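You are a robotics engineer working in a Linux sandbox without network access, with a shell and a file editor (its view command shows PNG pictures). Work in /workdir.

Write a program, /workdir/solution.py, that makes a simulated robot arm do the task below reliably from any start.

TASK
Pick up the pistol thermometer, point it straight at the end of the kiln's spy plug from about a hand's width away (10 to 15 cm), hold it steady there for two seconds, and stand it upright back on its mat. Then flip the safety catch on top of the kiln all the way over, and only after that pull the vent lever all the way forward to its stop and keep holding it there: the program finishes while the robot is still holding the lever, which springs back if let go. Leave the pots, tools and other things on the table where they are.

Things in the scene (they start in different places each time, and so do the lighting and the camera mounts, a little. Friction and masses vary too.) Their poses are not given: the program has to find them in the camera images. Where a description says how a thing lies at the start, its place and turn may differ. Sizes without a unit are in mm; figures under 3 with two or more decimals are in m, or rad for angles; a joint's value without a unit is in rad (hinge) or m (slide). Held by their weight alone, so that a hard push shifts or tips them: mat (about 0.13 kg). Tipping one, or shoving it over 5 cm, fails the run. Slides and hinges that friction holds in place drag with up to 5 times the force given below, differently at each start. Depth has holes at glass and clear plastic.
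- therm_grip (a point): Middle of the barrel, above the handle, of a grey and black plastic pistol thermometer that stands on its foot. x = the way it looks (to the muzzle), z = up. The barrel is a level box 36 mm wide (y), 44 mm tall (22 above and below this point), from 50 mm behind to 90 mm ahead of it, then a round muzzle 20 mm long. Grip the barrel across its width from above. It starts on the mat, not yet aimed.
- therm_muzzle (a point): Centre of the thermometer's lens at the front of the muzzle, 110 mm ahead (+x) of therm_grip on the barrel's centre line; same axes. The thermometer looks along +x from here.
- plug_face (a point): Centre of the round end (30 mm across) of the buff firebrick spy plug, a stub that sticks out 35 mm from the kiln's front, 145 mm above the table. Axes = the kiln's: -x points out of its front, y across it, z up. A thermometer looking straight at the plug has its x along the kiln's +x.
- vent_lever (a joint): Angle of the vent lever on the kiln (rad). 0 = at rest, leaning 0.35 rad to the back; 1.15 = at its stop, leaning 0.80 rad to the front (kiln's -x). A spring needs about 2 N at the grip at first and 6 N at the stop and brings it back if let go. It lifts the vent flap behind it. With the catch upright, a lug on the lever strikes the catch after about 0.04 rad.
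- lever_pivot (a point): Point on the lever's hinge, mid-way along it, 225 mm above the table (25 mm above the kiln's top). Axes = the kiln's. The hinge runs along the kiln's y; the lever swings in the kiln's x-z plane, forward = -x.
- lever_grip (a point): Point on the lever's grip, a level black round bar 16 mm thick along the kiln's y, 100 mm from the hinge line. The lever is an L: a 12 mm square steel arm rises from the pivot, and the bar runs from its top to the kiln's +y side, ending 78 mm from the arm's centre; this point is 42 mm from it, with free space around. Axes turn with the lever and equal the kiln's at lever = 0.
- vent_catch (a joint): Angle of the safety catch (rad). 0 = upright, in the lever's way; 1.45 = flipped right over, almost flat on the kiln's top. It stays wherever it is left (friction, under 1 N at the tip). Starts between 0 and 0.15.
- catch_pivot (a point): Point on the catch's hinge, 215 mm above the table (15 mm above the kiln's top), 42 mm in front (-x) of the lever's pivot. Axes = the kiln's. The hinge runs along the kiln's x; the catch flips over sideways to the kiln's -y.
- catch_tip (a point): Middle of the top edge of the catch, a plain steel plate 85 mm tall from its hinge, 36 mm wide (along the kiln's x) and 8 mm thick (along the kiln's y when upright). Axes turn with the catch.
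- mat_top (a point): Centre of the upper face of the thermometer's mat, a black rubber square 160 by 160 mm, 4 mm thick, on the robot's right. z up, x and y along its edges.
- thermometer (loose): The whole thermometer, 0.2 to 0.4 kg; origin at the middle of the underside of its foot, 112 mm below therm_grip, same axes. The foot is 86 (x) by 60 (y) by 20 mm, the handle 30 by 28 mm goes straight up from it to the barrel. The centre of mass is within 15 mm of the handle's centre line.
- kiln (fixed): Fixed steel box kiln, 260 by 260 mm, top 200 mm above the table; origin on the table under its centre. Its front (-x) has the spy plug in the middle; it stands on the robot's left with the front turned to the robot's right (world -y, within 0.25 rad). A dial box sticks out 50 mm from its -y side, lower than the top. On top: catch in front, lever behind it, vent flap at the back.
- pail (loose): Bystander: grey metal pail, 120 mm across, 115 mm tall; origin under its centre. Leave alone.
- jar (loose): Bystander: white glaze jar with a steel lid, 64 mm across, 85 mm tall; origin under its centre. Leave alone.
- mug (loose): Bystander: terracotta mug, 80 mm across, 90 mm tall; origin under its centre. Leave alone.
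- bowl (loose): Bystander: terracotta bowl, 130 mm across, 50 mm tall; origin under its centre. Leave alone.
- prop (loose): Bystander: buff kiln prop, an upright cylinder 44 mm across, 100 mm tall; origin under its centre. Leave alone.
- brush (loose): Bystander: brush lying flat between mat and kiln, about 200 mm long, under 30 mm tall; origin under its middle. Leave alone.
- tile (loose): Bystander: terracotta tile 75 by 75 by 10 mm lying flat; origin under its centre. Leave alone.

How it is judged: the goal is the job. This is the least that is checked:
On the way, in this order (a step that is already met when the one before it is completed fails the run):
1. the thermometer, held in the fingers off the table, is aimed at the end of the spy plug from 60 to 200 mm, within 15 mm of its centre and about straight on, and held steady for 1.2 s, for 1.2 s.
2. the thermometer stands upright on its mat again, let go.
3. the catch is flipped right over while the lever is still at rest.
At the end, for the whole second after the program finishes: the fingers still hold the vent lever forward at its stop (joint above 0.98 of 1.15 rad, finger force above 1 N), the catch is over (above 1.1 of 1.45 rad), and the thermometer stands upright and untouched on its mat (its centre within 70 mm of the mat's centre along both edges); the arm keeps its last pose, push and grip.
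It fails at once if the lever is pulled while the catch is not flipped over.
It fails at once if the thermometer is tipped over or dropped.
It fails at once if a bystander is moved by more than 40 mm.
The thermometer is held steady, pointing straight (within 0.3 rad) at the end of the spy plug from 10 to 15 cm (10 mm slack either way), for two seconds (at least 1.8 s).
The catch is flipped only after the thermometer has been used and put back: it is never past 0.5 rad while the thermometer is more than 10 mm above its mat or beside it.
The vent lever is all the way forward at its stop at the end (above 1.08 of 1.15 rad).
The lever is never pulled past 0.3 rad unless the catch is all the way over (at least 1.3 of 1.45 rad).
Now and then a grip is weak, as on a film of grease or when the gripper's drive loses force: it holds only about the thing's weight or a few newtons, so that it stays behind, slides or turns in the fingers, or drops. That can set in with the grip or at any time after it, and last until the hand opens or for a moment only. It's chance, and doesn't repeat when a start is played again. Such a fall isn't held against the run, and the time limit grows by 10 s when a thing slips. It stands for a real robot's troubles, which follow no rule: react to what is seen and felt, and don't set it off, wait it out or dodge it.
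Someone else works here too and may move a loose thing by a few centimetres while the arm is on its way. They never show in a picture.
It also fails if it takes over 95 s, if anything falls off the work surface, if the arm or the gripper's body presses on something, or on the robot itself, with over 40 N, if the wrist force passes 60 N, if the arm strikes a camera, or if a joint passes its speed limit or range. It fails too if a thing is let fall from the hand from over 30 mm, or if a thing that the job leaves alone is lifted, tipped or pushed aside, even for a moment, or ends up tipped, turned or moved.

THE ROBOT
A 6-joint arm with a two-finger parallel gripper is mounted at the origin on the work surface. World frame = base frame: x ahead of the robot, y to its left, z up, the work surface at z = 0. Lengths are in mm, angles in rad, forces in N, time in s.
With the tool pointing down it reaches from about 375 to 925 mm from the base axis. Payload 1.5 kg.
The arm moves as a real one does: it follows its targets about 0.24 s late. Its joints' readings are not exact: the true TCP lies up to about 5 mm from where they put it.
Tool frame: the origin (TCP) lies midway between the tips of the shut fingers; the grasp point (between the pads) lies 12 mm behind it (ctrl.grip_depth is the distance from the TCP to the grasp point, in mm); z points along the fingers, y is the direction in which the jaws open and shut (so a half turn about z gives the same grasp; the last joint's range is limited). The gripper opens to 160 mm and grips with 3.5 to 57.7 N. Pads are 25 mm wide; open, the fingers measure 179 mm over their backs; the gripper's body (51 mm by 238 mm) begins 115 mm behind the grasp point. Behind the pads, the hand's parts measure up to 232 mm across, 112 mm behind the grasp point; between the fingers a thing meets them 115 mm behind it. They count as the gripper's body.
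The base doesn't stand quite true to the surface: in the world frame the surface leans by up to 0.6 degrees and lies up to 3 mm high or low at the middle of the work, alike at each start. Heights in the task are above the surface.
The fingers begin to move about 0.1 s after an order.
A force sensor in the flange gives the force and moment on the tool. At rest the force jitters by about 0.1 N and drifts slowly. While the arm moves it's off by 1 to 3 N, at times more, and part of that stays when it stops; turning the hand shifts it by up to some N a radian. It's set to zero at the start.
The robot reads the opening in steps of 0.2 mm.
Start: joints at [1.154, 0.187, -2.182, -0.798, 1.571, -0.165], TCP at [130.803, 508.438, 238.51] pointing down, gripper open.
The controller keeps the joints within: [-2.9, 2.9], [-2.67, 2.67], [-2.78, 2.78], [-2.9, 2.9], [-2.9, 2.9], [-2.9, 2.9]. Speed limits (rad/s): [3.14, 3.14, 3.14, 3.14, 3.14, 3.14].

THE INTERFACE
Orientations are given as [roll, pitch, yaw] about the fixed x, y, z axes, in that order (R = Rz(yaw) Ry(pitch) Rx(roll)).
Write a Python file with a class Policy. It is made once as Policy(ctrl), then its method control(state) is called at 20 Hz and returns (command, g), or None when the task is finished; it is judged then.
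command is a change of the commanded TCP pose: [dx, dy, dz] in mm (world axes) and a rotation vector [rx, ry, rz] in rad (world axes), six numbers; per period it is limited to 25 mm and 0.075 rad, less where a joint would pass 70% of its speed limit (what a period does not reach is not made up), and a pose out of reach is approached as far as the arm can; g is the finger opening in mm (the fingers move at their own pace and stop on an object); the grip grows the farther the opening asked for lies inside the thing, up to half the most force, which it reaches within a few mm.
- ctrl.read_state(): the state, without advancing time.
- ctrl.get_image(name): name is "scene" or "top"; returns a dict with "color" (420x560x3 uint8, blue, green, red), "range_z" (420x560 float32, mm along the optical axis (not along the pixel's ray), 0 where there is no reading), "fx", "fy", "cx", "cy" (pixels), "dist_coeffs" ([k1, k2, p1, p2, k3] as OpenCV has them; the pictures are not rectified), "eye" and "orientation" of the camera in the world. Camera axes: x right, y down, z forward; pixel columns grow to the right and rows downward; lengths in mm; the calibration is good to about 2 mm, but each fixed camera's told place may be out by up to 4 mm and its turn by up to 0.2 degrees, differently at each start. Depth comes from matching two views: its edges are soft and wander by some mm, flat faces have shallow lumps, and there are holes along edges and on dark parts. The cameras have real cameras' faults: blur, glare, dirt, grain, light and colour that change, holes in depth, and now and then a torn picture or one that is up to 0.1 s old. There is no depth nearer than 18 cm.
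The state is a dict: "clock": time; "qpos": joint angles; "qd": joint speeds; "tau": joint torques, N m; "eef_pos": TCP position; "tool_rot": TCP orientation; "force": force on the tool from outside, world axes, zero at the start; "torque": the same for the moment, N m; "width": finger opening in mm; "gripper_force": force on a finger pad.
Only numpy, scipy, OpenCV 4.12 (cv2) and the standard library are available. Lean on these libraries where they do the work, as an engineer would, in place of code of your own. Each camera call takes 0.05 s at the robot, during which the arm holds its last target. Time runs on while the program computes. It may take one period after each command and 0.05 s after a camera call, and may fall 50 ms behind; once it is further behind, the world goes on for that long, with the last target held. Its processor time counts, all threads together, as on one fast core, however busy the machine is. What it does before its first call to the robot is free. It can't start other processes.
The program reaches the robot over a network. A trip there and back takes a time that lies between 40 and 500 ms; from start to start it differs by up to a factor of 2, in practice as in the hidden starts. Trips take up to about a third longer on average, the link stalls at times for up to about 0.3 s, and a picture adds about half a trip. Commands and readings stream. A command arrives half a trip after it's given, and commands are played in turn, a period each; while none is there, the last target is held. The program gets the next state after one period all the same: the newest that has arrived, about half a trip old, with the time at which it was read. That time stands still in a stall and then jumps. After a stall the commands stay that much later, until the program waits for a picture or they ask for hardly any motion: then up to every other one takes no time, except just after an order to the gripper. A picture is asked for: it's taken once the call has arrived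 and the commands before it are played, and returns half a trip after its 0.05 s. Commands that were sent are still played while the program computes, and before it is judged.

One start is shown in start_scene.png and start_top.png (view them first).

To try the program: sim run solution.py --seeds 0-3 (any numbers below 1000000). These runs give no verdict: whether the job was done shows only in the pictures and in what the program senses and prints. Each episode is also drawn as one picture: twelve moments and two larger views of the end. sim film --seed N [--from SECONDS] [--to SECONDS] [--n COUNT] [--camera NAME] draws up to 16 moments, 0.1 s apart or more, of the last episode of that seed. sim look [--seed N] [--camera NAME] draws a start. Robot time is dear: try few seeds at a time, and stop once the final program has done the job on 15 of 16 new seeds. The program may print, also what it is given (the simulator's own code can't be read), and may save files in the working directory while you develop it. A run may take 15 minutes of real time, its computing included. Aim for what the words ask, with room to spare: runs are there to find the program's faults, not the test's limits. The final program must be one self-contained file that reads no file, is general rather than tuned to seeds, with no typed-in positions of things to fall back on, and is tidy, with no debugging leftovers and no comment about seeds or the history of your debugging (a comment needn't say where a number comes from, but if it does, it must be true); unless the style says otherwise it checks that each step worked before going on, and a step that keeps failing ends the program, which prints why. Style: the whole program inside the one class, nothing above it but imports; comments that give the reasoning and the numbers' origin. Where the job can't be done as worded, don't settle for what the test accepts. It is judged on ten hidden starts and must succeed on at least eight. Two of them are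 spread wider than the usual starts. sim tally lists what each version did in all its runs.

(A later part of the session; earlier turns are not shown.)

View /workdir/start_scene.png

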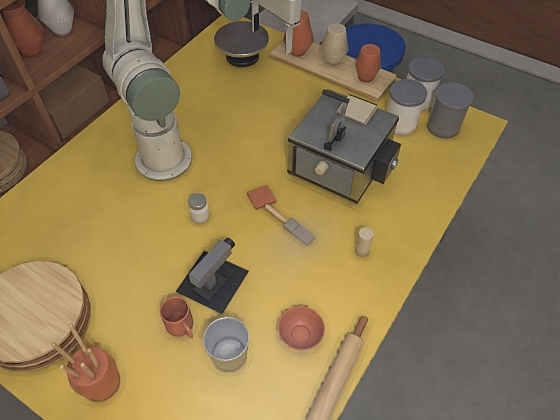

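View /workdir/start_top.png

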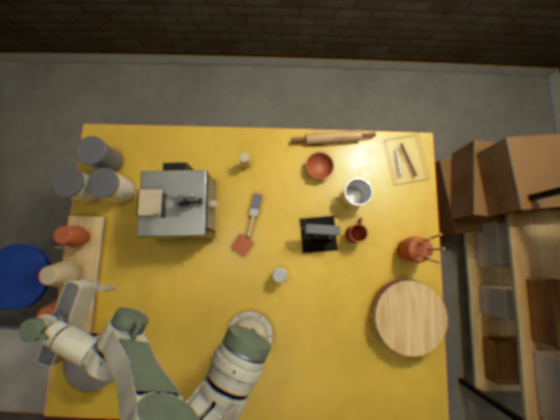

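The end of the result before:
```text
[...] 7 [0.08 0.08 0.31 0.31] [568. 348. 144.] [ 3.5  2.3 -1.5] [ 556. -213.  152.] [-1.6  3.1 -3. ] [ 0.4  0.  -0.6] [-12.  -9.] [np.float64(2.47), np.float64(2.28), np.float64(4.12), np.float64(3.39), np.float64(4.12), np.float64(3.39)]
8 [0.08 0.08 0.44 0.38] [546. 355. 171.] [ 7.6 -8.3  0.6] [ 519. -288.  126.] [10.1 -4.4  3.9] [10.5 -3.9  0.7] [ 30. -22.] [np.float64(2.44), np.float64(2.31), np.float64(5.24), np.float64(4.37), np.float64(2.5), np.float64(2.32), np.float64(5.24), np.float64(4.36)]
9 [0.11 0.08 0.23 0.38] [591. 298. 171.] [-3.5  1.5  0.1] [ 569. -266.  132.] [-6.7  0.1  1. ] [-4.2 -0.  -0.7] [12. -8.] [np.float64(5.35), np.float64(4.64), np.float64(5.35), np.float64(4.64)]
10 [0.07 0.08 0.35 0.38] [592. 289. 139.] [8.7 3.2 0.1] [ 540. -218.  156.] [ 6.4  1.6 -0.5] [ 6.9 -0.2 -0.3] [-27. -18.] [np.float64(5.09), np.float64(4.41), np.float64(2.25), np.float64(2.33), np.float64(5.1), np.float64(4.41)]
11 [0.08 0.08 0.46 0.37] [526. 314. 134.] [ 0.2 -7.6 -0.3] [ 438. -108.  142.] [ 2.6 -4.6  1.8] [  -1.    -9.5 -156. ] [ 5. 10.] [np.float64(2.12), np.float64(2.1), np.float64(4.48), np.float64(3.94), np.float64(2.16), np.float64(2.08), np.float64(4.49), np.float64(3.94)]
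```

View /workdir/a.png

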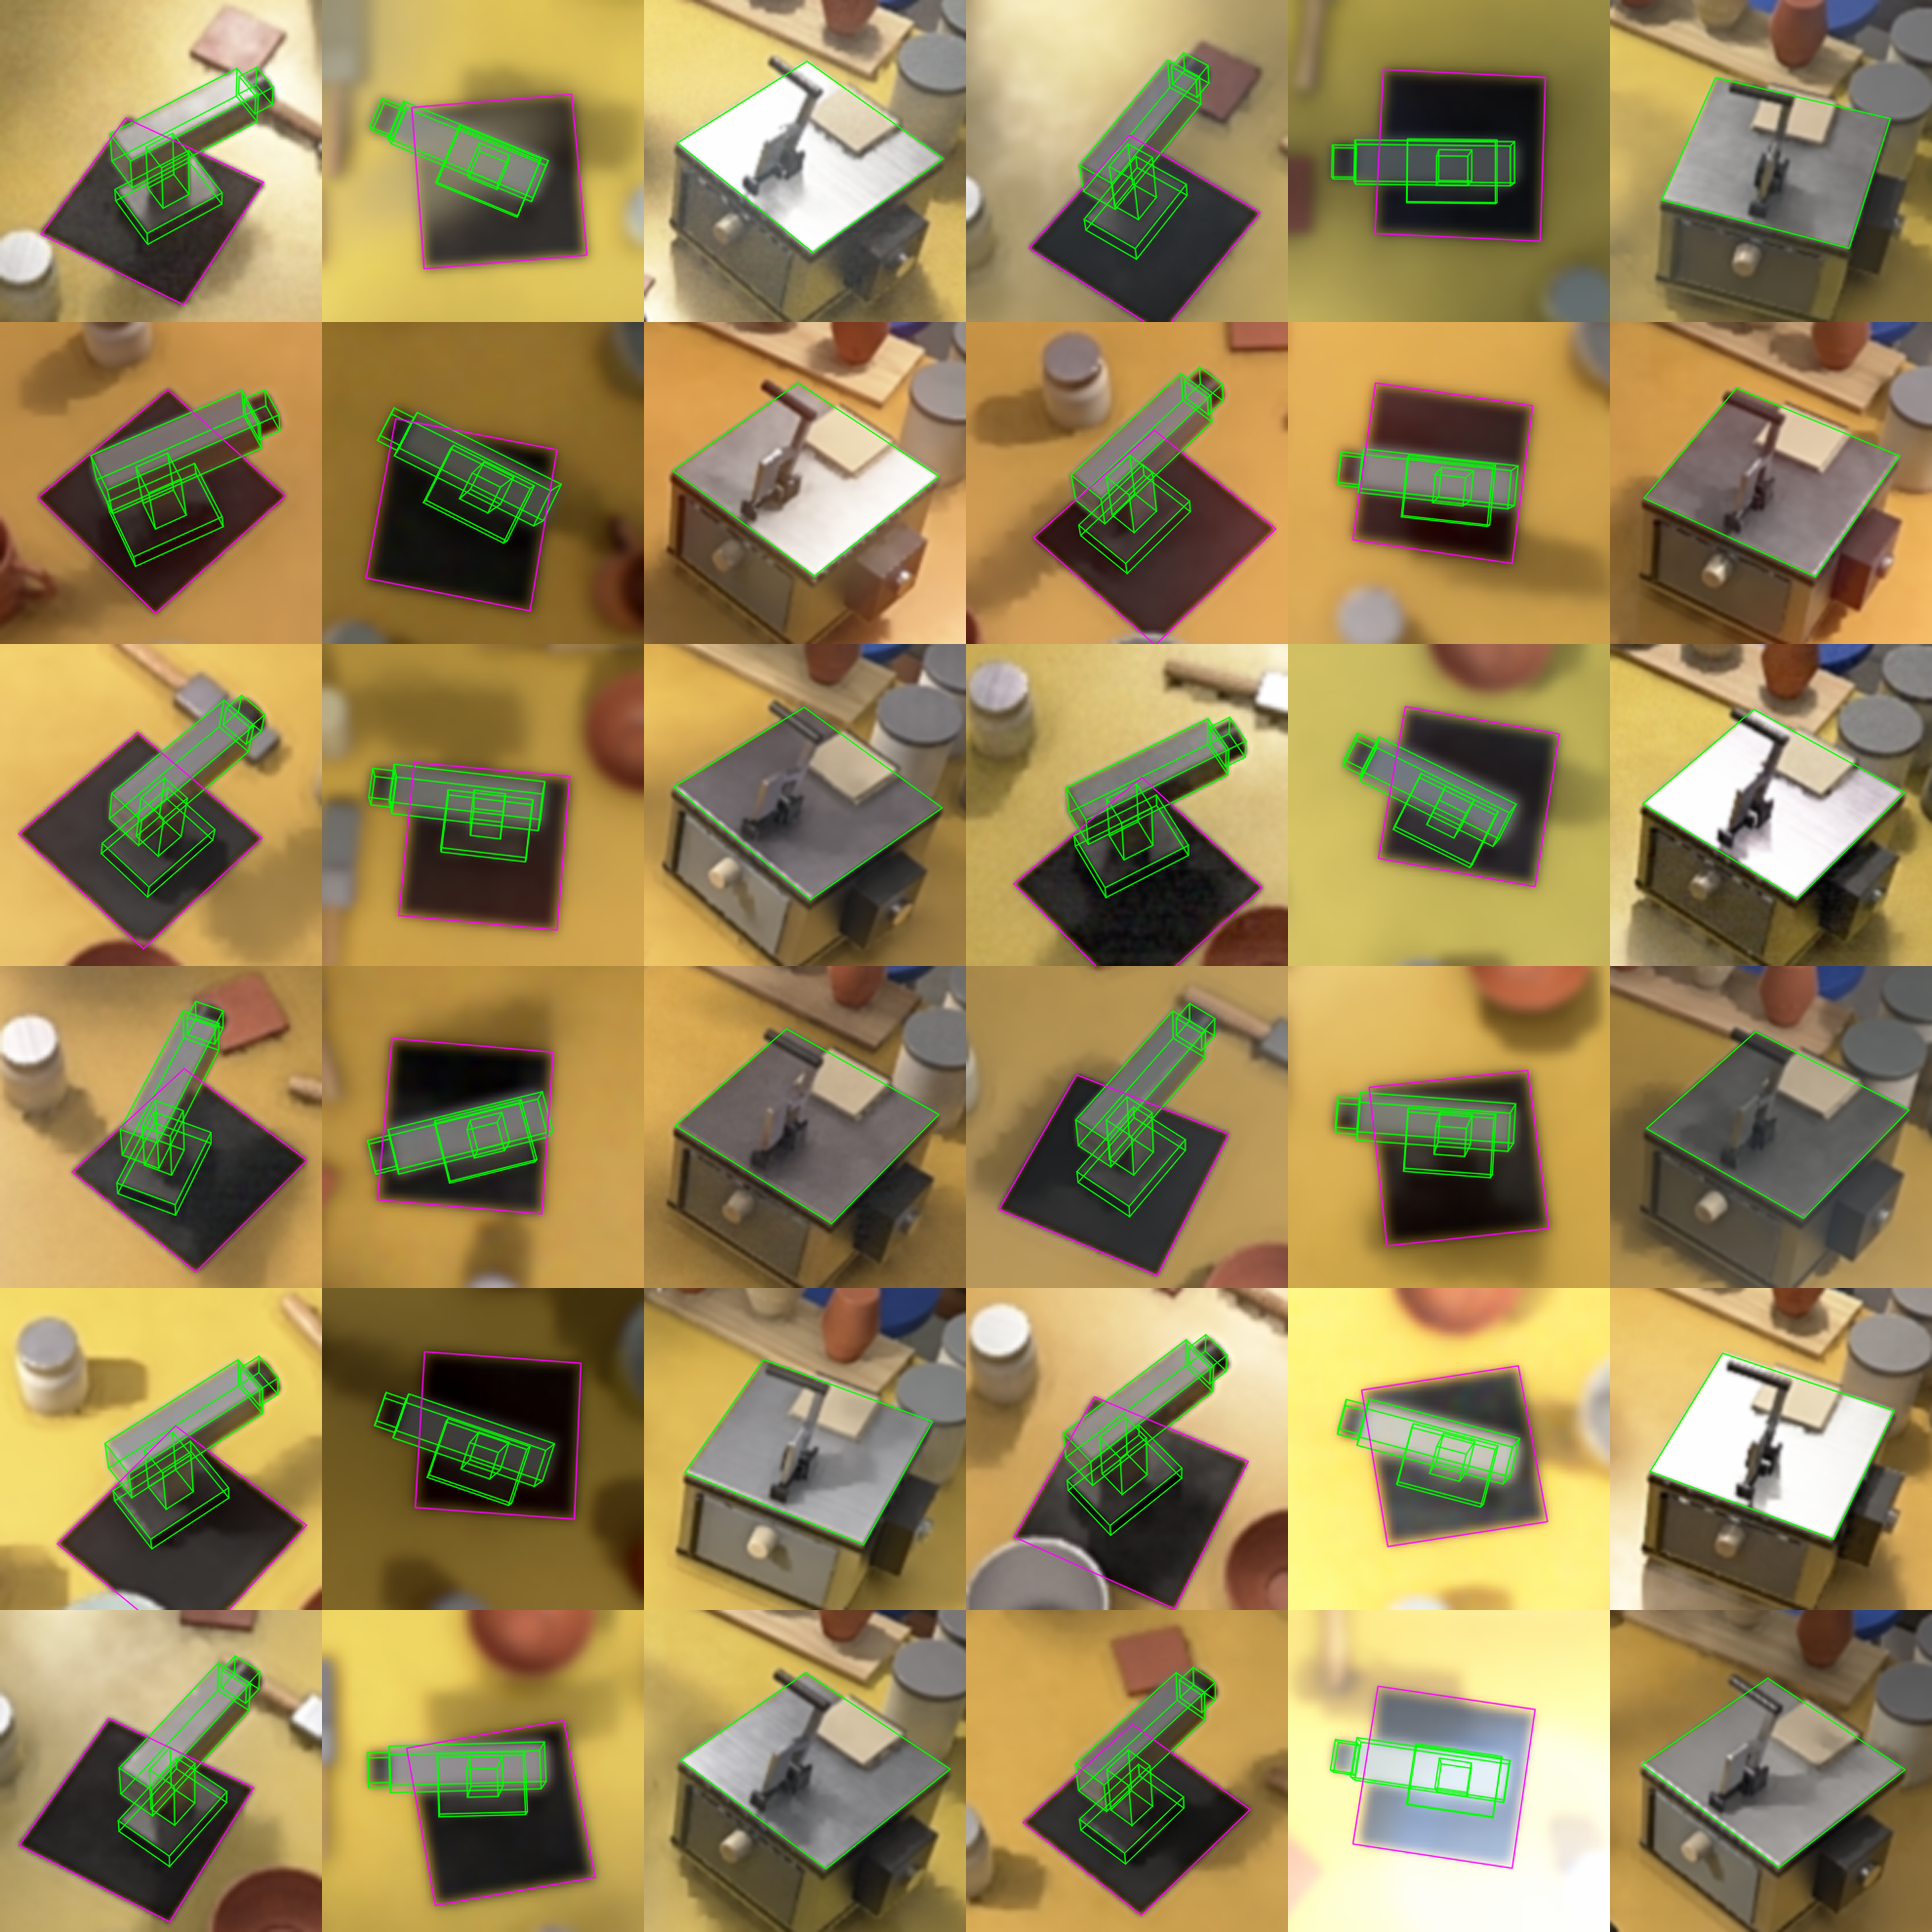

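```bash
cd /workdir; cat > part_try.py <<'E'

    def __init__(self, ctrl):
        self.ctrl = ctrl
        self.steps = self._job()
        self.opening = 110.0

    def control(self, state):
        self.state = state
        return next(self.steps, None)

    def _send(self, pose):
        old, new = self.TABLE * self.target, self.TABLE * pose
        self.target = pose
        yield np.r_[new.translation - old.translation, (new.rotation * old.rotation.inv()).as_rotvec()], self.opening

    def _wait(self, s):
        for _ in range(round(s * 20)):
            yield from self._send(self.target)

    def _move(self, goal, speed=200, until=None):
        start = self.target
        shift = goal.translation - start.translation
        turn = (goal.rotation * start.rotation.inv()).as_rotvec()
        d = np.linalg.norm(shift)
        n = int(20 * max(d / speed, np.linalg.norm(turn) / 0.9, np.sqrt(d / 200))) + 1
        for s in np.linspace(0, 1, n + 1)[1:]:
            if until and until(): return True
            if not until: s = s * s * (3 - 2 * s)
            yield from self._send(RigidTransform.from_components(start.translation + s * shift, Rotation.from_rotvec(s * turn) * start.rotation))

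    def note(self, tag):
        t = self._tool(); s = self.state
        print('%.2f' % s['clock'], tag, t.translation.round(1), 'err', (t.translation - self.target.translation).round(1), ((t.rotation * self.target.rotation.inv()).as_rotvec()*1e3).round(), 'F', s['force'].round(1), s['torque'].round(2), 'w %.1f g %.1f' % (s['width'], s['gripper_force']), s['qpos'].round(2))

    def _job(self):
        P = self._pose
        self.target = self._tool()
        vs = [self._look('scene'), self._look('top')]
        k = self._find_kiln(vs); th = self._find_thermometer(vs)
        mean = lambda d: self._upright((d['top'].translation + d['scene'].translation) / 2, d['top'].translation[2], self._yaw(d['scene']))
        kiln, therm = mean(k), mean(th)
        DOWN = P(rotvec=(0, np.pi, 0))
        yield from self._wait(.3); self.note('start')
        yield from self._move(P((0, 0, 170)) * self.target)
        G = P((0, 0, -18)) * DOWN
        yield from self._move(P((0, 0, 310)) * therm * G, 300)
        yield from self._move(P((0, 0, 70)) * therm * G)
        for i in range(4):
            yield from self._wait(.25); self.note('hover')
        self._look('scene'); self._look('top')
        yield from self._move(therm * G); yield from self._wait(.8); self.note('down')
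        self._look('scene'); self._look('top')
        self.opening = 25
        for i in range(6):
            yield from self._wait(.25); self.note('close')
        self._look('scene'); self._look('top')
        yield from self._move(P((0, 0, 45)) * therm * G); yield from self._wait(.8); self.note('lift')
        self._look('scene'); self._look('top')
        yield from self._move(kiln * P(self.PLUG, (0, .04, 0)) * P((-235, 0, 0)) * G, 120); yield from self._wait(.8); self.note('aim')
        self._look('scene'); self._look('top')
        yield from self._wait(1); self.note('aim')
        yield from self._move(P((0, 0, 45)) * therm * G, 120)
        yield from self._move(P((0, 0, 8)) * therm * G); yield from self._wait(.6); self.note('pre')
        f = self.state['force'].copy()
        yield from self._move(P((0, 0, -8)) * therm * G, 8, lambda: self.state['force'][2] - f[2] > 3)
        yield from self._wait(.6); self.note('placed')
        self.opening = 80; yield from self._wait(1); self.note('open')
        yield from self._move(P((0, 0, 270)) * therm * G)
        self.opening = 0
        C = kiln * P((-98, 0, 215))
        yield from self._move(C * P((0, 40, 150)) * DOWN)
        yield from self._move(C * P((0, 40, 65)) * DOWN); yield from self._wait(.6); self.note('catch')
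        self._look('scene'); self._look('top')
        f = self.state['force'].copy()
        hard = lambda: np.linalg.norm(self.state['force'] - f) > 10
        for a in np.r_[0:1.21:.2, 1.25:1.56:.05]:
            if (yield from self._move(C * P((0, 7 + 4 * np.cos(a) - 65 * np.sin(a), 65 * np.cos(a) + 4 * np.sin(a))) * DOWN, 30 if a < 1.22 else 6, hard)): break
            self.note('a %.2f' % a)
        yield from self._wait(.6); self.note('pressed')
        yield from self._move(P((0, 0, 150)) * self.target)
        self.opening = 60
        L = lambda a, t, r=100: kiln * P(self.LEVER_PIVOT + (r * np.sin(.35 - a), 44, r * np.cos(.35 - a)), (0, t, 0)) * P((0, 0, -11.5), (0, 0, np.pi / 2)) * DOWN
        yield from self._move(L(0, .35, 170)); yield from self._wait(.6)
        self._look('scene'); self._look('top')
        yield from self._move(L(0, .35)); yield from self._wait(.6); self.note('lever')
        self._look('scene'); self._look('top')
        self.opening = 14
        for i in range(6):
            yield from self._wait(.25); self.note('close')
        f = self.state['force'].copy()
        for a in np.r_[0.1:1.01:.1, 1.03:1.3:.03]:
            if (yield from self._move(L(a, .35 - a), 30 if a < 1.02 else 6, lambda: np.linalg.norm(self.state['force']) > 25)): break
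            self.note('l %.2f' % a)
        yield from self._wait(.6); self.note('end')
        self._look('scene'); self._look('top')
E
cat > part_rec.py <<'E'


_Base = Policy
class Policy(_Base):
    def __init__(s, ctrl):
        s.rec = {'states': [], 'looks': []}
        class C:
            grip_depth = ctrl.grip_depth
            read_state = staticmethod(ctrl.read_state)
            @staticmethod
            def get_image(n):
                im = ctrl.get_image(n); s.rec['looks'][-1][n].append(im); return im
        super().__init__(C)
    def _look(s, name, *a, **k):
        import sys
        s.rec['looks'].append({'name': name, name: [], 'st': s.state, 'by': sys._getframe(1).f_code.co_name})
        return super()._look(name, *a, **k)
    def control(s, st):
        import pickle, time, traceback
        try: out = super().control(st)
        except Exception: print(traceback.format_exc()); out = None
        s.rec['states'].append(dict(st, target=(s.TABLE * s.target).translation, g=s.opening))
        if out is None:
            fn = 'data/r_%d.pkl' % time.time_ns(); print(fn); pickle.dump(s.rec, open(fn, 'wb'))
        return out
E
cat > keep.py <<'E'
import sys,re,os
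for l in sys.stdin:
    m=re.match(r'seed (\d+)',l)
    if m: s=m[1]
    m=re.search(r'data/r_\d+.pkl',l)
    if m: os.rename(m[0],f'data/run{s}.pkl')
    else: print(l,end='')
E
cat part_head.py part_vision.py part_try.py part_rec.py > dev.py; time sim run dev.py --seeds 0-1 | python3 keep.py; ls pics
```

```text
seed 0: stopped at 52.39 s: the program stopped with an error, or used up its computing time (52.39 s, 0.45 s of it while the program computed)
  peaks (forces smoothed over 0.04 s; joint_speed as a share of its limit): {'wrist_N': 3.4, 'joint_speed': 0.7}
  printed:
    1.40 start [126.7 503.  228.3] err [-0. -0.  0.] [ 0. -0.  0.] F [ 0.1 -0.2 -0.2] [-0.01 -0.    0.01] w 136.4 g 0.0 [ 1.15  0.19 -2.19 -0.79  1.57 -0.17]
    7.25 hover [220.1 279.1 175.2] err [-248.8  407.5    7.2] [-156. -321. -518.] F [-5.2 -9.3 -1.5] [ 0.03  0.5  -0.19] w 109.9 g 0.0 [ 0.92  0.1  -2.69 -1.19  1.22 -2.89]
    7.50 hover [220.1 279.7 173. ] err [-248.8  408.     5. ] [-149. -324. -518.] F [-4.8 -9.7 -0.1] [ 0.01  0.49 -0.19] w 109.9 g 0.0 [ 0.92  0.12 -2.7  -1.22  1.22 -2.89]
    7.75 hover [219.6 279.2 172.4] err [-249.3  407.6    4.4] [-149. -324. -517.] F [-4.9 -9.  -0.5] [ 0.01  0.48 -0.19] w 109.9 g 0.0 [ 0.92  0.12 -2.7  -1.23  1.22 -2.89]
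    8.00 hover [219.4 279.  172. ] err [-249.5  407.3    4. ] [-150. -324. -517.] F [-4.7 -8.8 -0.2] [ 0.01  0.48 -0.18] w 109.9 g 0.0 [ 0.92  0.12 -2.7  -1.23  1.22 -2.89]
    10.07 down [222.2 283.4 103.4] err [-246.8  411.7    5.4] [-146. -326. -515.] F [-5.5 -9.6  0.3] [-0.02  0.5  -0.19] w 109.9 g 0.0 [ 0.92  0.54 -2.77 -1.73  1.22 -2.89]
    10.99 close [222.  283.2 103.1] err [-246.9  411.6    5.1] [-147. -325. -515.] F [-5.3 -9.1 -0.1] [ 0.    0.49 -0.2 ] w 95.9 g 0.0 [ 0.92  0.54 -2.77 -1.73  1.22 -2.89]
    11.24 close [222.  283.2 103.1] err [-246.9  411.6    5.1] [-147. -325. -515.] F [-4.9 -9.4 -0.3] [-0.   0.5 -0.2] w 46.0 g 0.0 [ 0.92  0.54 -2.77 -1.73  1.22 -2.89]
    11.49 close [222.  283.2 103.1] err [-246.9  411.6    5.1] [-147. -325. -515.] F [-5.2 -9.5  0.3] [ 0.    0.49 -0.2 ] w 25.1 g 0.0 [ 0.92  0.54 -2.77 -1.73  1.22 -2.89]
    11.74 close [222.  283.2 103.1] err [-246.9  411.6    5.1] [-147. -325. -515.] F [-5.1 -9.4 -0.1] [-0.01  0.49 -0.2 ] w 25.1 g 0.0 [ 0.92  0.54 -2.77 -1.73  1.22 -2.89]
    11.99 close [222.  283.2 103.1] err [-246.9  411.6    5.1] [-147. -325. -515.] F [-4.9 -9.3  0.2] [-0.    0.49 -0.19] w 25.1 g 0.0 [ 0.92  0.54 -2.77 -1.73  1.22 -2.89]
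    12.24 close [222.  283.2 103.1] err [-246.9  411.6    5.1] [-147. -325. -515.] F [-5.  -9.4 -0.2] [ 0.    0.49 -0.2 ] w 25.1 g 0.0 [ 0.92  0.54 -2.77 -1.73  1.22 -2.89]
    14.21 lift [218.9 279.2 146.3] err [-250.1  407.5    3.3] [-155. -322. -514.] F [-5.2 -9.3  0.1] [ 0.01  0.5  -0.19] w 25.1 g 0.0 [ 0.92  0.26 -2.74 -1.4   1.22 -2.89]
    16.12 aim [210.6 325.5 140.6] err [-264.1  418.4    4.2] [-119. -373. -526.] F [-4.3 -9.4 -0.5] [ 0.04  0.5  -0.21] w 25.1 g 0.0 [ 1.03  0.31 -2.62 -1.3   1.2  -2.89]
    17.80 aim [210.5 325.7 140.6] err [-264.2  418.7    4.2] [-119. -373. -525.] F [-4.7 -9.  -0.2] [ 0.03  0.5  -0.21] w 25.1 g 0.0 [ 1.03  0.31 -2.62 -1.3   1.2  -2.89]
    19.30 pre [205.2 290.8 111. ] err [-263.8  419.2    5. ] [-159. -334. -532.] F [-5.4 -9.  -0.1] [ 0.04  0.5  -0.2 ] w 25.1 g 0.0 [ 0.98  0.45 -2.75 -1.58  1.21 -2.81]
    21.95 placed [204.8 290.4  94.2] err [-264.2  418.7    4.2] [-161. -334. -532.] F [-5.2 -9.  -0.3] [ 0.05  0.49 -0.19] w 25.1 g 0.0 [ 0.98  0.56 -2.76 -1.69  1.21 -2.81]
    22.95 open [204.8 290.3  94.2] err [-264.2  418.7    4.2] [-161. -334. -532.] F [-5.  -8.7 -0.3] [ 0.05  0.49 -0.19] w 80.0 g 0.0 [ 0.98  0.56 -2.76 -1.69  1.21 -2.81]
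    27.40 catch [244.1 629.2 284.9] err [-264.2  418.8    4.9] [-115. -352. -533.] F [-4.2 -9.7 -0.3] [-0.03  0.5  -0.21] w 0.5 g 0.0 [ 1.21  0.48 -1.55 -0.37  1.22 -2.71]
    29.07 a 0.00 [264.5 624.  284.1] err [-272.   420.6    4.1] [-116. -352. -532.] F [-4.3 -9.8 -0.3] [-0.02  0.53 -0.21] w 0.5 g 0.0 [ 1.18  0.48 -1.56 -0.39  1.22 -2.74]
    29.52 a 0.20 [277.1 620.9 283.9] err [-272.   420.6    4.4] [-116. -352. -532.] F [-5.2 -9.  -0.7] [-0.02  0.54 -0.21] w 0.5 g 0.0 [ 1.16  0.48 -1.56 -0.4   1.22 -2.76]
    29.98 a 0.40 [289.6 617.8 282.3] err [-271.8  420.5    5.9] [-116. -352. -532.] F [-4.7 -8.8 -0.2] [-0.02  0.52 -0.2 ] w 0.5 g 0.0 [ 1.14  0.49 -1.56 -0.41  1.22 -2.78]
    30.43 a 0.60 [300.8 614.8 278.5] err [-271.9  420.4    7.6] [-116. -352. -533.] F [-4.2 -9.5 -0.6] [-0.03  0.5  -0.21] w 0.5 g 0.0 [ 1.13  0.5  -1.57 -0.43  1.22 -2.8 ]
    30.88 a 0.80 [309.3 613.  274.3] err [-273.6  421.    11.1] [-116. -352. -532.] F [-4.9 -9.7  0.1] [-0.04  0.52 -0.21] w 0.5 g 0.0 [ 1.12  0.5  -1.57 -0.45  1.21 -2.81]
    31.32 a 1.00 [319.2 610.6 266.5] err [-272.2  420.7   13. ] [-115. -352. -532.] F [-4.7 -9.6 -0.2] [-0.02  0.51 -0.22] w 0.5 g 0.0 [ 1.1   0.52 -1.58 -0.48  1.21 -2.82]
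    31.77 a 1.20 [327.4 608.5 256.7] err [-270.3  420.2   14.5] [-115. -352. -532.] F [-4.6 -9.6  0.2] [-0.03  0.52 -0.21] w 0.5 g 0.0 [ 1.09  0.53 -1.59 -0.51  1.21 -2.84]
    32.33 a 1.25 [333.7 607.  246.1] err [-265.3  419.     6.8] [-115. -352. -532.] F [-5.  -9.5 -0. ] [-0.02  0.52 -0.21] w 0.5 g 0.0 [ 1.08  0.55 -1.6  -0.54  1.21 -2.85]
    32.88 a 1.30 [335.  606.6 242.7] err [-265.1  418.9    6.5] [-115. -352. -532.] F [-5.  -9.8  0.2] [-0.03  0.54 -0.22] w 0.5 g 0.0 [ 1.08  0.55 -1.61 -0.55  1.21 -2.85]
    33.42 a 1.35 [336.1 606.3 239.6] err [-265.   418.8    6.5] [-116. -352. -532.] F [-4.5 -9.4  0.5] [-0.03  0.51 -0.2 ] w 0.5 g 0.0 [ 1.08  0.56 -1.61 -0.56  1.21 -2.85]
    33.98 a 1.40 [337.  606.1 236.5] err [-264.8  418.8    6.5] [-116. -352. -532.] F [ -4.8 -10.   -0.1] [-0.03  0.53 -0.21] w 0.5 g 0.0 [ 1.08  0.56 -1.62 -0.57  1.21 -2.85]
    34.52 a 1.45 [337.8 605.9 233.4] err [-264.7  418.8    6.6] [-116. -352. -532.] F [-4.6 -9.6  0.6] [-0.03  0.51 -0.21] w 0.5 g 0.0 [ 1.07  0.56 -1.62 -0.57  1.21 -2.85]
    35.08 a 1.50 [338.4 605.8 230.2] err [-264.6  418.8    6.6] [-116. -352. -532.] F [-4.6 -9.6 -0. ] [-0.02  0.51 -0.2 ] w 0.5 g 0.0 [ 1.07  0.57 -1.62 -0.58  1.21 -2.85]
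    35.62 a 1.55 [338.9 605.7 227. ] err [-264.5  418.7    6.6] [-116. -352. -532.] F [ -4.4 -10.    0.3] [-0.03  0.51 -0.21] w 0.5 g 0.0 [ 1.07  0.57 -1.63 -0.59  1.21 -2.85]
    36.23 pressed [339.1 605.6 224.6] err [-264.2  418.7    4.3] [-115. -352. -532.] F [-4.4 -9.5  0.6] [-0.04  0.51 -0.21] w 0.5 g 0.0 [ 1.07  0.58 -1.63 -0.6   1.21 -2.85]
    41.44 lever [-119.2  751.1  311.8] err [-642.4  463.7    3.7] [  447.  -822. -1199.] F [ -0.5 -10.3   0.9] [-0.1   0.63 -0.26] w 60.0 g 0.0 [ 1.77  0.77 -0.9   0.16  1.11 -2.89]
    42.36 close [-119.4  750.7  311.4] err [-642.5  463.3    3.2] [  447.  -822. -1203.] F [ -0.6 -11.    0.7] [-0.1   0.63 -0.27] w 46.0 g 0.0 [ 1.77  0.76 -0.91  0.16  1.11 -2.89]
    42.61 close [-119.4  750.7  311.3] err [-642.5  463.3    3.2] [  448.  -822. -1204.] F [ -1.  -10.7   1.2] [-0.1   0.63 -0.27] w 14.5 g 0.0 [ 1.77  0.76 -0.91  0.16  1.11 -2.89]
    42.86 close [-119.4  750.7  311.3] err [-642.5  463.3    3.2] [  448.  -822. -1204.] F [ -0.6 -10.1   1.1] [-0.1   0.63 -0.26] w 14.0 g 0.0 [ 1.77  0.76 -0.91  0.16  1.11 -2.89]
    43.11 close [-119.4  750.7  311.3] err [-642.5  463.3    3.2] [  448.  -822. -1205.] F [ -0.8 -10.2   0.9] [-0.1   0.62 -0.27] w 14.0 g 0.0 [ 1.77  0.76 -0.91  0.16  1.11 -2.89]
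    43.36 close [-119.4  750.7  311.3] err [-642.5  463.3    3.2] [  448.  -822. -1205.] F [ -0.4 -10.6   1.1] [-0.1   0.62 -0.26] w 14.0 g 0.0 [ 1.77  0.76 -0.91  0.16  1.11 -2.89]
    43.61 close [-119.4  750.7  311.3] err [-642.5  463.3    3.2] [  448.  -822. -1205.] F [ -0.9 -11.    1.3] [-0.1   0.63 -0.26] w 14.0 g 0.0 [ 1.77  0.76 -0.91  0.16  1.11 -2.89]
    43.91 l 0.10 [-119.4  749.8  311.4] err [-6.405e+02  4.706e+02  6.000e-01] [  402.  -732. -1240.] F [ -0.2 -10.6   0.9] [-0.1   0.64 -0.26] w 14.0 g 0.0 [ 1.78  0.75 -0.95  0.12  1.1  -2.88]
    44.21 l 0.20 [-121.9  742.1  314.5] err [-641.   471.3    2. ] [  420.  -613. -1291.] F [ -0.6 -10.6   0.1] [-0.2   0.68 -0.26] w 14.0 g 0.0 [ 1.79  0.68 -1.11 -0.04  1.07 -2.85]
    44.51 l 0.30 [-124.1  733.7  316.5] err [-641.   471.4    3.1] [  451.  -485. -1333.] F [ -0.4 -10.1  -0.5] [-0.31  0.71 -0.28] w 14.0 g 0.0 [ 1.81  0.62 -1.27 -0.21  1.02 -2.82]
    44.81 l 0.40 [-126.3  725.1  317.7] err [-641.1  471.5    4.3] [  483.  -354. -1363.] F [ -0.6 -10.4  -0.7] [-0.4   0.74 -0.28] w 14.0 g 0.0 [ 1.83  0.57 -1.41 -0.38  0.98 -2.79]
    45.11 l 0.50 [-128.5  716.7  317.9] err [-641.2  471.6    5.4] [  516.  -220. -1379.] F [ -1.2 -10.7  -1.3] [-0.51  0.8  -0.28] w 14.0 g 0.0 [ 1.85  0.54 -1.54 -0.55  0.93 -2.77]
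    45.41 l 0.60 [-130.7  708.3  317.3] err [-641.3  471.6    6.5] [  549.   -85. -1382.] F [ -0.6 -10.1  -1.7] [-0.6   0.82 -0.28] w 14.0 g 0.0 [ 1.87  0.53 -1.65 -0.72  0.88 -2.74]
    45.71 l 0.70 [-132.9  700.3  317.2] err [-641.5  471.8    9. ] [  584.    52. -1371.] F [-1.  -9.6 -1.3] [-0.66  0.84 -0.27] w 14.0 g 0.0Traceback (most recent call last):
      File "/workdir/dev.py", line 364, in control
        fn = 'data/r_%d.pkl' % time.time_ns(); print(fn); pickle.dump(s.rec, open(fn, 'wb'))
                                                          ~~~~~~~~~~~^^^^^^^^^^^^^^^^^^^^^^^
    OSError: [Errno 27] File too large
     [ 1.9   0.53 -1.75 -0.9   0.82 -2.72]
    46.01 l 0.80 [-135.   692.3  314.6] err [-641.7  471.8    9.9] [  616.   184. -1345.] F [-0.6 -9.5 -2.5] [-0.75  0.88 -0.25] w 14.0 g 0.0 [ 1.92  0.55 -1.84 -1.08  0.76 -2.71]
    46.31 l 0.90 [-137.1  684.8  311.3] err [-641.9  471.8   10.9] [  648.   314. -1306.] F [-0.4 -9.6 -3.5] [-0.82  0.93 -0.26] w 14.0 g 0.0 [ 1.94  0.59 -1.91 -1.27  0.7  -2.7 ]
    46.61 l 1.00 [-139.2  677.7  307.3] err [-642.2  471.8   11.8] [  679.   440. -1255.] F [-0.  -9.2 -3.6] [-0.87  0.94 -0.25] w 14.0 g 0.0 [ 1.97  0.66 -1.96 -1.47  0.64 -2.7 ]
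    47.06 l 1.03 [-140.6  670.   301.2] err [-643.2  466.1    7.4] [  756.   504. -1218.] F [-0.7 -8.3 -3.9] [-0.93  0.98 -0.23] w 14.0 g 0.0 [ 1.99  0.75 -1.99 -1.68  0.58 -2.71]
    47.51 l 1.06 [-140.2  666.7  296.7] err [-642.3  464.8    4.6] [  766.   534. -1197.] F [-0.3 -9.  -3.6] [-0.95  0.98 -0.25] w 14.0 g 0.0 [ 1.99  0.78 -2.   -1.75  0.55 -2.71]
    47.96 l 1.09 [-140.6  664.5  294.6] err [-642.2  464.5    4.2] [  775.   568. -1176.] F [ 0.3 -8.  -3.6] [-0.96  0.99 -0.23] w 14.0 g 0.0 [ 2.    0.82 -2.   -1.81  0.53 -2.72]
    48.41 l 1.12 [-141.1  662.6  292.8] err [-642.2  464.5    4.3] [  783.   602. -1153.] F [ 0.  -7.9 -4. ] [-0.97  0.99 -0.23] w 14.0 g 0.0 [ 2.01  0.85 -2.   -1.87  0.51 -2.73]
    48.86 l 1.15 [-141.6  660.8  291.1] err [-642.3  464.5    4.4] [  791.   635. -1129.] F [-0.2 -8.2 -3.6] [-0.97  0.99 -0.22] w 14.0 g 0.0 [ 2.01  0.89 -1.99 -1.93  0.5  -2.75]
    49.31 l 1.18 [-142.   659.   289.2] err [-642.3  464.5    4.4] [  799.   668. -1105.] F [-0.3 -7.7 -3.6] [-0.98  0.99 -0.23] w 14.0 g 0.0 [ 2.02  0.92 -1.98 -2.    0.48 -2.76]
    49.76 l 1.21 [-142.4  657.3  287.2] err [-642.3  464.5    4.5] [  807.   700. -1079.] F [-0.1 -8.  -3.8] [-1.    1.02 -0.22] w 14.0 g 0.0 [ 2.02  0.96 -1.96 -2.06  0.46 -2.78]
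    50.21 l 1.24 [-142.9  655.6  285.2] err [-642.3  464.4    4.5] [  815.   731. -1052.] F [-0.1 -7.7 -3.8] [-1.    1.02 -0.23] w 14.0 g 0.0 [ 2.03  1.   -1.94 -2.12  0.44 -2.8 ]
    50.66 l 1.27 [-143.3  654.   283.2] err [-642.3  464.4    4.5] [  822.   761. -1025.] F [ 0.2 -7.4 -4.3] [-1.01  1.01 -0.21] w 14.0 g 0.0 [ 2.03  1.04 -1.92 -2.18  0.42 -2.82]
    51.11 l 1.30 [-143.5  652.5  281.6] err [-642.2  464.5    5.1] [ 826.  789. -998.] F [-0.2 -8.  -4.6] [-1.02  1.03 -0.23] w 14.0 g 0.0 [ 2.04  1.07 -1.9  -2.23  0.41 -2.84]
    51.71 end [-143.8  651.4  279.9] err [-642.5  463.4    3.4] [ 847.  796. -988.] F [ 0.3 -7.2 -4.7] [-1.03  1.04 -0.22] w 14.0 g 0.0 [ 2.04  1.11 -1.87 -2.27  0.4  -2.87]
seed 1: stopped at 53.52 s: the program stopped with an error, or used up its computing time (53.52 s, 0.57 s of it while the program computed)
  peaks (forces smoothed over 0.04 s; joint_speed as a share of its limit): {'wrist_N': 43.81, 'joint_speed': 0.37}
  printed:
    Traceback (most recent call last):
      File "/workdir/dev.py", line 364, in control
        fn = 'data/r_%d.pkl' % time.time_ns(); print(fn); pickle.dump(s.rec, open(fn, 'wb'))
                                                          ~~~~~~~~~~~^^^^^^^^^^^^^^^^^^^^^^^
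    OSError: [Errno 27] File too large
    1.83 start [126.7 503.  228.3] err [-0.  -0.   0.1] [ 0. -0.  0.] F [-0.2 -0.1 -0.3] [-0.01  0.01  0.  ] w 142.7 g 0.0 [ 1.15  0.19 -2.19 -0.79  1.57 -0.17]
    7.53 hover [ 437.8 -158.   178.1] err [ 2.8  5.3 10.1] [-12.   6.  -0.] F [-5.2  5.4 -1.3] [ 0.04  0.03 -0.1 ] w 109.9 g 0.0 [-0.52  0.22 -2.41 -1.06  1.55  1.05]
    7.78 hover [ 438.4 -158.4  174.5] err [3.4 4.9 6.5] [-15.   1.  -0.] F [-4.8  5.1  0.2] [ 0.03  0.02 -0.09] w 109.9 g 0.0 [-0.52  0.24 -2.42 -1.09  1.55  1.05]
    8.03 hover [ 437.8 -158.2  173.5] err [2.8 5.1 5.5] [-14.   1.  -0.] F [-4.6  5.1  0.4] [ 0.03  0.03 -0.09] w 109.9 g 0.0 [-0.52  0.24 -2.42 -1.09  1.55  1.05]
    8.28 hover [ 437.5 -158.1  173. ] err [2.5 5.2 5. ] [-14.   2.  -0.] F [-4.8  5.5  0.3] [ 0.03  0.03 -0.1 ] w 109.9 g 0.0 [-0.52  0.24 -2.42 -1.09  1.55  1.05]
    10.68 down [ 437.7 -158.3  103.3] err [2.6 5.  5.3] [-14.   1.  -0.] F [-5.   5.3  0.1] [ 0.04  0.02 -0.09] w 109.9 g 0.0 [-0.52  0.49 -2.49 -1.4   1.55  1.05]
    11.93 close [ 437.4 -158.1  102.8] err [2.3 5.2 4.8] [-14.   2.  -0.] F [-4.5  5.3  0. ] [ 0.04  0.02 -0.1 ] w 101.7 g 0.0 [-0.52  0.49 -2.49 -1.4   1.55  1.05]
    12.18 close [ 437.4 -158.1  102.8] err [2.3 5.2 4.8] [-14.   2.  -0.] F [-4.6  5.3 -0.1] [ 0.03  0.01 -0.1 ] w 52.8 g 0.0 [-0.52  0.49 -2.49 -1.4   1.55  1.05]
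    12.43 close [ 437.1 -158.3  102.7] err [2.1 5.  4.7] [-14.   3.  -0.] F [-5.5  4.4  0.1] [-0.11  0.14 -0.1 ] w 35.9 g 28.6 [-0.52  0.49 -2.49 -1.4   1.55  1.05]
    12.68 close [ 437.1 -158.3  102.7] err [2.1 5.1 4.7] [-14.   3.  -0.] F [-5.3  4.7  0. ] [-0.12  0.14 -0.1 ] w 35.9 g 28.6 [-0.52  0.49 -2.49 -1.4   1.55  1.05]
    12.93 close [ 437.1 -158.3  102.7] err [2.1 5.1 4.7] [-14.   3.  -0.] F [-5.7  5.  -0.1] [-0.12  0.12 -0.1 ] w 35.9 g 28.6 [-0.52  0.49 -2.49 -1.4   1.55  1.05]
    13.18 close [ 437.1 -158.3  102.7] err [2.1 5.1 4.7] [-14.   3.  -0.] F [-5.4  4.9  0. ] [-0.11  0.13 -0.11] w 35.9 g 28.6 [-0.52  0.49 -2.49 -1.4   1.55  1.05]
    15.48 lift [ 437.1 -157.9  147.3] err [2.1 5.4 4.3] [-13.   3.  -0.] F [-4.9  5.1 -3.9] [ 0.05  0.02 -0.1 ] w 35.9 g 28.6 [-0.52  0.32 -2.45 -1.2   1.55  1.05]
    19.38 aim [653.8 -30.4 141.2] err [2.2 5.2 4.8] [-14.  -1.  -0.] F [-5.6  4.4 -3.7] [ 0.14  0.05 -0.1 ] w 35.9 g 28.6 [-0.16  0.61 -1.89 -0.94  1.52  1.18]
    21.38 aim [654.  -30.3 141.2] err [2.4 5.3 4.8] [-14.  -1.  -0.] F [-5.5  4.  -3.9] [ 0.13  0.05 -0.09] w 35.9 g 28.6 [-0.16  0.61 -1.89 -0.94  1.52  1.18]
    24.53 pre [ 438.  -158.2  111.7] err [2.9 5.2 5.7] [-14.   1.   0.] F [-5.3  5.8 -3.5] [ 0.05  0.03 -0.1 ] w 35.9 g 28.6 [-0.52  0.45 -2.48 -1.37  1.55  1.05]
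    26.53 placed [ 438.2 -158.6  102.6] err [3.1 4.8 7.5] [-19.  -4.  -1.] F [-23.3  17.5  37.5] [ 2.85  5.43 -0.4 ] w 36.1 g 29.2 [-0.52  0.49 -2.49 -1.42  1.55  1.05]
    27.53 open [ 437.3 -158.3   99.9] err [2.3 5.1 4.8] [-14.   2.  -0.] F [-5.   5.7 -0.5] [ 0.03  0.02 -0.09] w 80.0 g 0.0 [-0.52  0.5  -2.49 -1.42  1.55  1.04]
    32.38 catch [546.5 255.3 285.8] err [2.7 5.3 5.8] [-14.  -2.  -0.] F [-5.6  4.8  0. ] [ 0.03  0.04 -0.1 ] w 0.5 g 0.0 [ 0.3   0.27 -1.86 -0.56  1.56  1.64]
    34.38 a 0.00 [565.6 259.9 284.7] err [-6.4  3.4  4.7] [-14.  -1.   0.] F [-6.1  4.4  0. ] [ 0.03  0.03 -0.1 ] w 0.5 g 0.0 [ 0.3   0.32 -1.81 -0.54  1.56  1.64]
    34.83 a 0.20 [578.1 262.7 284.5] err [-6.6  3.2  5. ] [-14.  -0.  -0.] F [-8.3  3.5  1.8] [-0.2   0.7  -0.13] w 0.5 g 1.5 [ 0.29  0.34 -1.77 -0.53  1.56  1.64]
    35.28 a 0.40 [590.6 265.5 282.7] err [-6.4  3.1  6.3] [-15.   0.  -0.] F [-8.5  3.4  0.2] [-0.26  0.71 -0.13] w 0.5 g 1.4 [ 0.29  0.37 -1.73 -0.52  1.56  1.63]
    35.73 a 0.60 [602.6 268.3 279. ] err [-5.9  3.3  8.1] [-14.   0.  -0.] F [-8.8  3.2 -0.5] [-0.33  0.83 -0.13] w 0.5 g 1.4 [ 0.29  0.4  -1.7  -0.51  1.56  1.63]
    36.18 a 0.80 [613.9 271.1 273.2] err [-4.7  3.7 10. ] [-14.  -1.  -0.] F [-9.2  3.4  0.8] [-0.31  0.83 -0.13] w 0.5 g 1.3 [ 0.29  0.43 -1.67 -0.52  1.56  1.63]
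    36.63 a 1.00 [623.7 273.4 265. ] err [-3.4  4.  11.5] [-14.  -1.  -0.] F [-9.3  3.5  0.6] [-0.32  0.81 -0.13] w 0.5 g 1.3 [ 0.29  0.46 -1.65 -0.53  1.56  1.63]
    37.08 a 1.20 [631.7 275.2 255. ] err [-1.8  4.3 12.8] [-14.  -2.  -0.] F [-8.6  3.3  1.8] [-0.31  0.69 -0.11] w 0.5 g 1.3 [ 0.29  0.49 -1.64 -0.55  1.56  1.63]
    37.63 a 1.25 [636.7 276.3 246.3] err [1.9 5.1 7. ] [-14.  -2.  -0.] F [-6.8  3.7  2.1] [-0.25  0.41 -0.1 ] w 0.5 g 1.3 [ 0.29  0.51 -1.63 -0.56  1.56  1.63]
    38.18 a 1.30 [638.  276.6 243.1] err [2.1 5.2 6.9] [-14.  -2.  -0.] F [-5.7  4.1  2.3] [-0.2   0.14 -0.1 ] w 0.5 g 1.3 [ 0.29  0.52 -1.63 -0.57  1.56  1.63]
    38.73 a 1.35 [639.2 276.9 240.2] err [2.3 5.2 7. ] [-14.  -2.  -0.] F [-5.1  3.7  3.1] [-0.24  0.02 -0.09] w 0.5 g 1.3 [ 0.29  0.53 -1.63 -0.58  1.56  1.63]
    39.28 a 1.40 [639.9 277.2 236.9] err [2.2 5.3 6.9] [-14.  -2.  -0.] F [-4.2  4.4  3.4] [-0.1 -0.4 -0.1] w 0.5 g 1.4 [ 0.29  0.53 -1.63 -0.58  1.56  1.63]
    39.83 a 1.45 [640.3 277.4 233.4] err [2.  5.4 6.6] [-13.  -1.   0.] F [-4.   4.9  3.1] [ 0.   -0.44 -0.1 ] w 0.5 g 1.4 [ 0.29  0.54 -1.63 -0.59  1.56  1.63]
    40.38 a 1.50 [640.8 277.5 230.2] err [2.  5.4 6.6] [-13.  -1.   0.] F [-3.9  5.3  4. ] [ 0.13 -0.46 -0.1 ] w 0.5 g 1.4 [ 0.29  0.54 -1.64 -0.6   1.56  1.63]
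    40.93 a 1.55 [641.3 277.6 227.8] err [2.2 5.4 7.5] [-14.  -2.   0.] F [-9.4  3.6  9.8] [-0.21  0.97 -0.1 ] w 0.5 g 5.1 [ 0.29  0.55 -1.64 -0.6   1.56  1.63]
    41.53 pressed [641.5 277.7 227.5] err [2.3 5.5 7.1] [-14.  -3.   1.] F [-17.5   1.3  18.6] [-0.87  2.93 -0.11] w 0.5 g 9.8 [ 0.29  0.55 -1.64 -0.61  1.56  1.63]
    47.03 lever [524.5 331.1 313.9] err [2.4 5.8 5.7] [  1. -14.   5.] F [-4.1  1.2  1.1] [0.42 0.12 0.  ] w 60.0 g 0.0 [ 0.57  0.34 -1.65 -0.31  1.24  0.35]
    48.28 close [524.5 330.6 312.9] err [2.4 5.3 4.8] [  1. -13.   5.] F [-3.9  0.7  0.9] [ 0.43  0.12 -0.01] w 51.8 g 0.0 [ 0.57  0.34 -1.65 -0.31  1.24  0.35]
    48.53 close [525.8 327.4 314. ] err [3.7 2.1 5.8] [ -8. -18.   2.] F [-12.5  -8.3  10.4] [-2.45  1.81 -1.24] w 15.7 g 28.9 [ 0.57  0.34 -1.65 -0.31  1.23  0.35]
    48.78 close [525.8 327.4 314. ] err [3.7 2.1 5.8] [ -8. -18.   2.] F [-12.5  -7.7  10. ] [-2.38  1.71 -1.2 ] w 15.7 g 28.9 [ 0.57  0.34 -1.65 -0.31  1.23  0.36]
    49.03 close [525.8 327.4 314. ] err [3.7 2.1 5.8] [ -8. -18.   2.] F [-13.1  -7.6  10.5] [-2.39  1.72 -1.21] w 15.7 g 28.9 [ 0.57  0.34 -1.65 -0.31  1.23  0.36]
    49.28 close [525.8 327.4 314. ] err [3.7 2.1 5.8] [ -8. -18.   2.] F [-12.6  -7.7  10.5] [-2.39  1.72 -1.2 ] w 15.7 g 28.9 [ 0.57  0.34 -1.65 -0.31  1.23  0.36]
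    49.53 close [525.8 327.4 314. ] err [3.7 2.1 5.8] [ -8. -18.   2.] F [-12.   -7.5  10.5] [-2.39  1.71 -1.21] w 15.7 g 28.9 [ 0.57  0.34 -1.65 -0.31  1.23  0.36]
    49.83 l 0.10 [525.8 327.3 314. ] err [ 1.8 10.2  3.3] [-92. -37.   2.] F [-11.1  -5.1   9.3] [-1.89  1.3  -1.  ] w 15.7 g 29.0 [ 0.56  0.34 -1.66 -0.32  1.24  0.35]
    50.13 l 0.20 [526.9 322.1 315.5] err [ 0.9 13.5  3. ] [-101.  -38.    1.] F [-5.7 -0.2  3.4] [-0.38  0.12 -0.35] w 15.7 g 28.9 [ 0.52  0.31 -1.7  -0.37  1.32  0.29]
    50.43 l 0.30 [528.8 313.5 317.7] err [ 0.8 13.5  4.3] [-101.  -39.   -0.] F [-6.   0.5  4.9] [-0.44  0.3  -0.34] w 15.7 g 28.9 [ 0.46  0.28 -1.74 -0.42  1.42  0.23]
    50.73 l 0.40 [530.7 305.1 318.8] err [ 0.7 13.7  5.5] [-101.  -39.   -1.] F [-7.2 -1.1  5.6] [-0.54  0.61 -0.33] w 15.7 g 28.9 [ 0.4   0.25 -1.78 -0.46  1.51  0.18]
    51.03 l 0.50 [532.6 296.8 319.2] err [ 0.6 13.9  6.7] [-100.  -39.   -3.] F [-9.1 -0.9  6.6] [-0.57  1.03 -0.23] w 15.7 g 28.8 [ 0.35  0.23 -1.82 -0.49  1.61  0.12]
    51.33 l 0.60 [534.6 288.3 318.8] err [ 0.6 13.9  8. ] [-100.  -39.   -4.] F [-11.9  -2.5  10. ] [-0.72  1.8   0.  ] w 15.7 g 28.8 [ 0.29  0.22 -1.85 -0.52  1.71  0.06]
    51.63 l 0.70 [536.5 279.9 317.6] err [ 0.6 13.7  9.4] [-100.  -39.   -5.] F [-13.3  -4.2  11.4] [-0.72  2.33  0.35] w 15.7 g 28.8 [ 0.22  0.21 -1.88 -0.53  1.82 -0.  ]
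    52.48 end [540.2 264.  313. ] err [2.7 4.4 7.7] [ -2. -18.  -7.] F [-18.1  -7.6  13.5] [-0.81  3.43  1.34] w 15.7 g 28.8 [ 0.11  0.21 -1.91 -0.52  2.   -0.12]
seed 0 drawn, picture: /workdir/pics/film_14_0.png
seed 1 drawn, picture: /workdir/pics/film_14_1.png
2 run
film_14_0.png
film_14_1.png

real	0m52.849s
user	0m0.046s
sys	0m0.012s
```

View /workdir/pics/film_14_1.png

```bash
cd /workdir; ls -la data | grep -v ' s[0-9]'; rm -f data/r*; df -h . | tail -1
```

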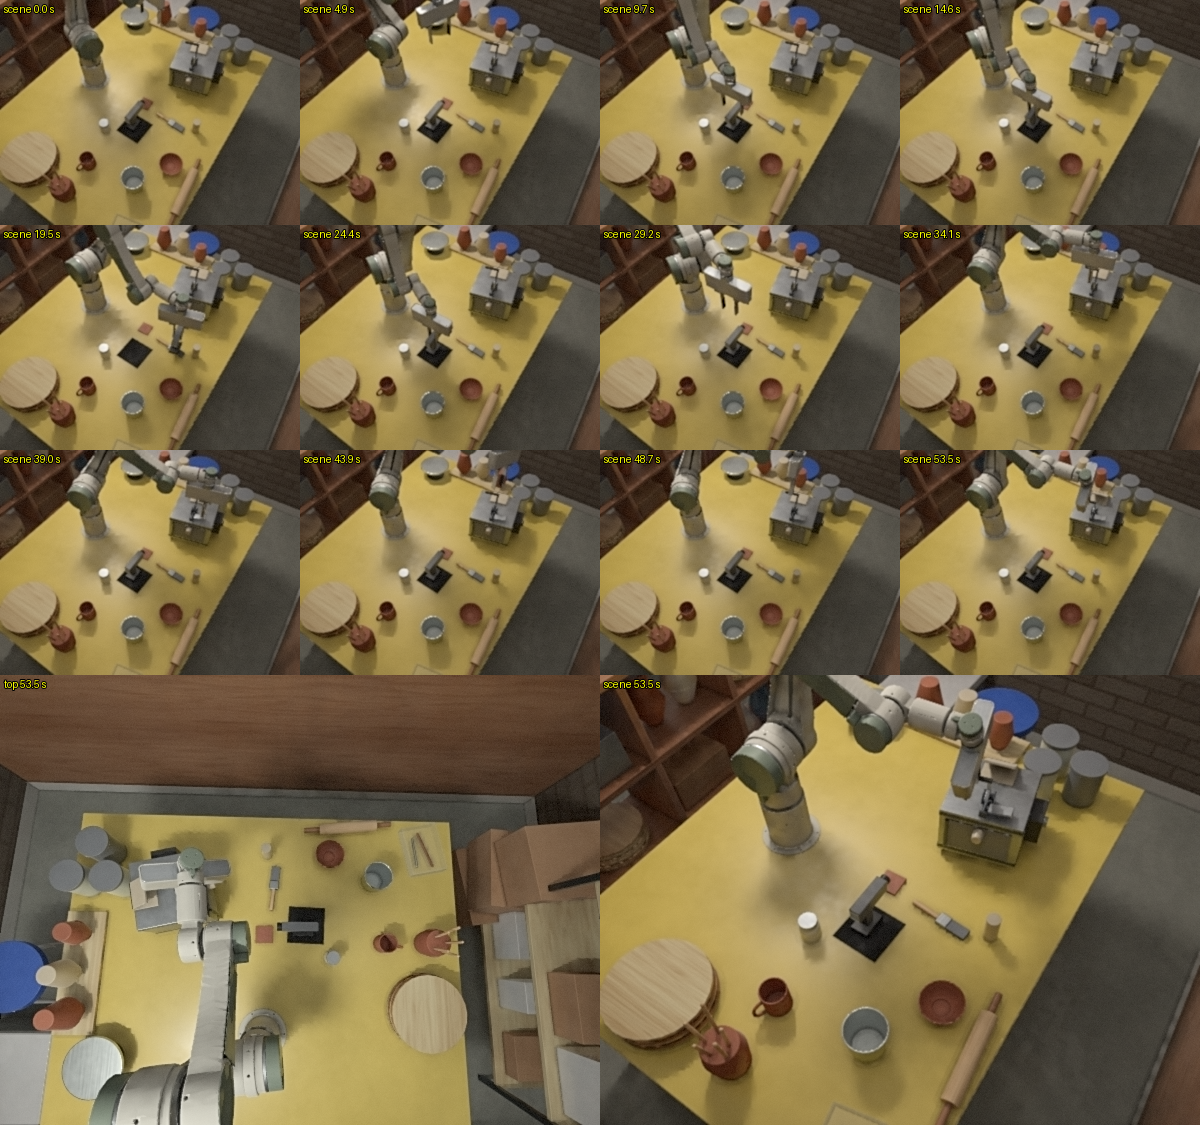

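```text
total 285496
drwxr-xr-x 2 agent agent     4096 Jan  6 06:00 .
drwxr-xr-x 4 agent agent     4096 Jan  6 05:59 ..
-rw-r--r-- 1 agent agent 67108864 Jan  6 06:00 run0.pkl
-rw-r--r-- 1 agent agent 67108864 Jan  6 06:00 run1.pkl
/dev/vda        252G  2.0G   80G   3% /
```

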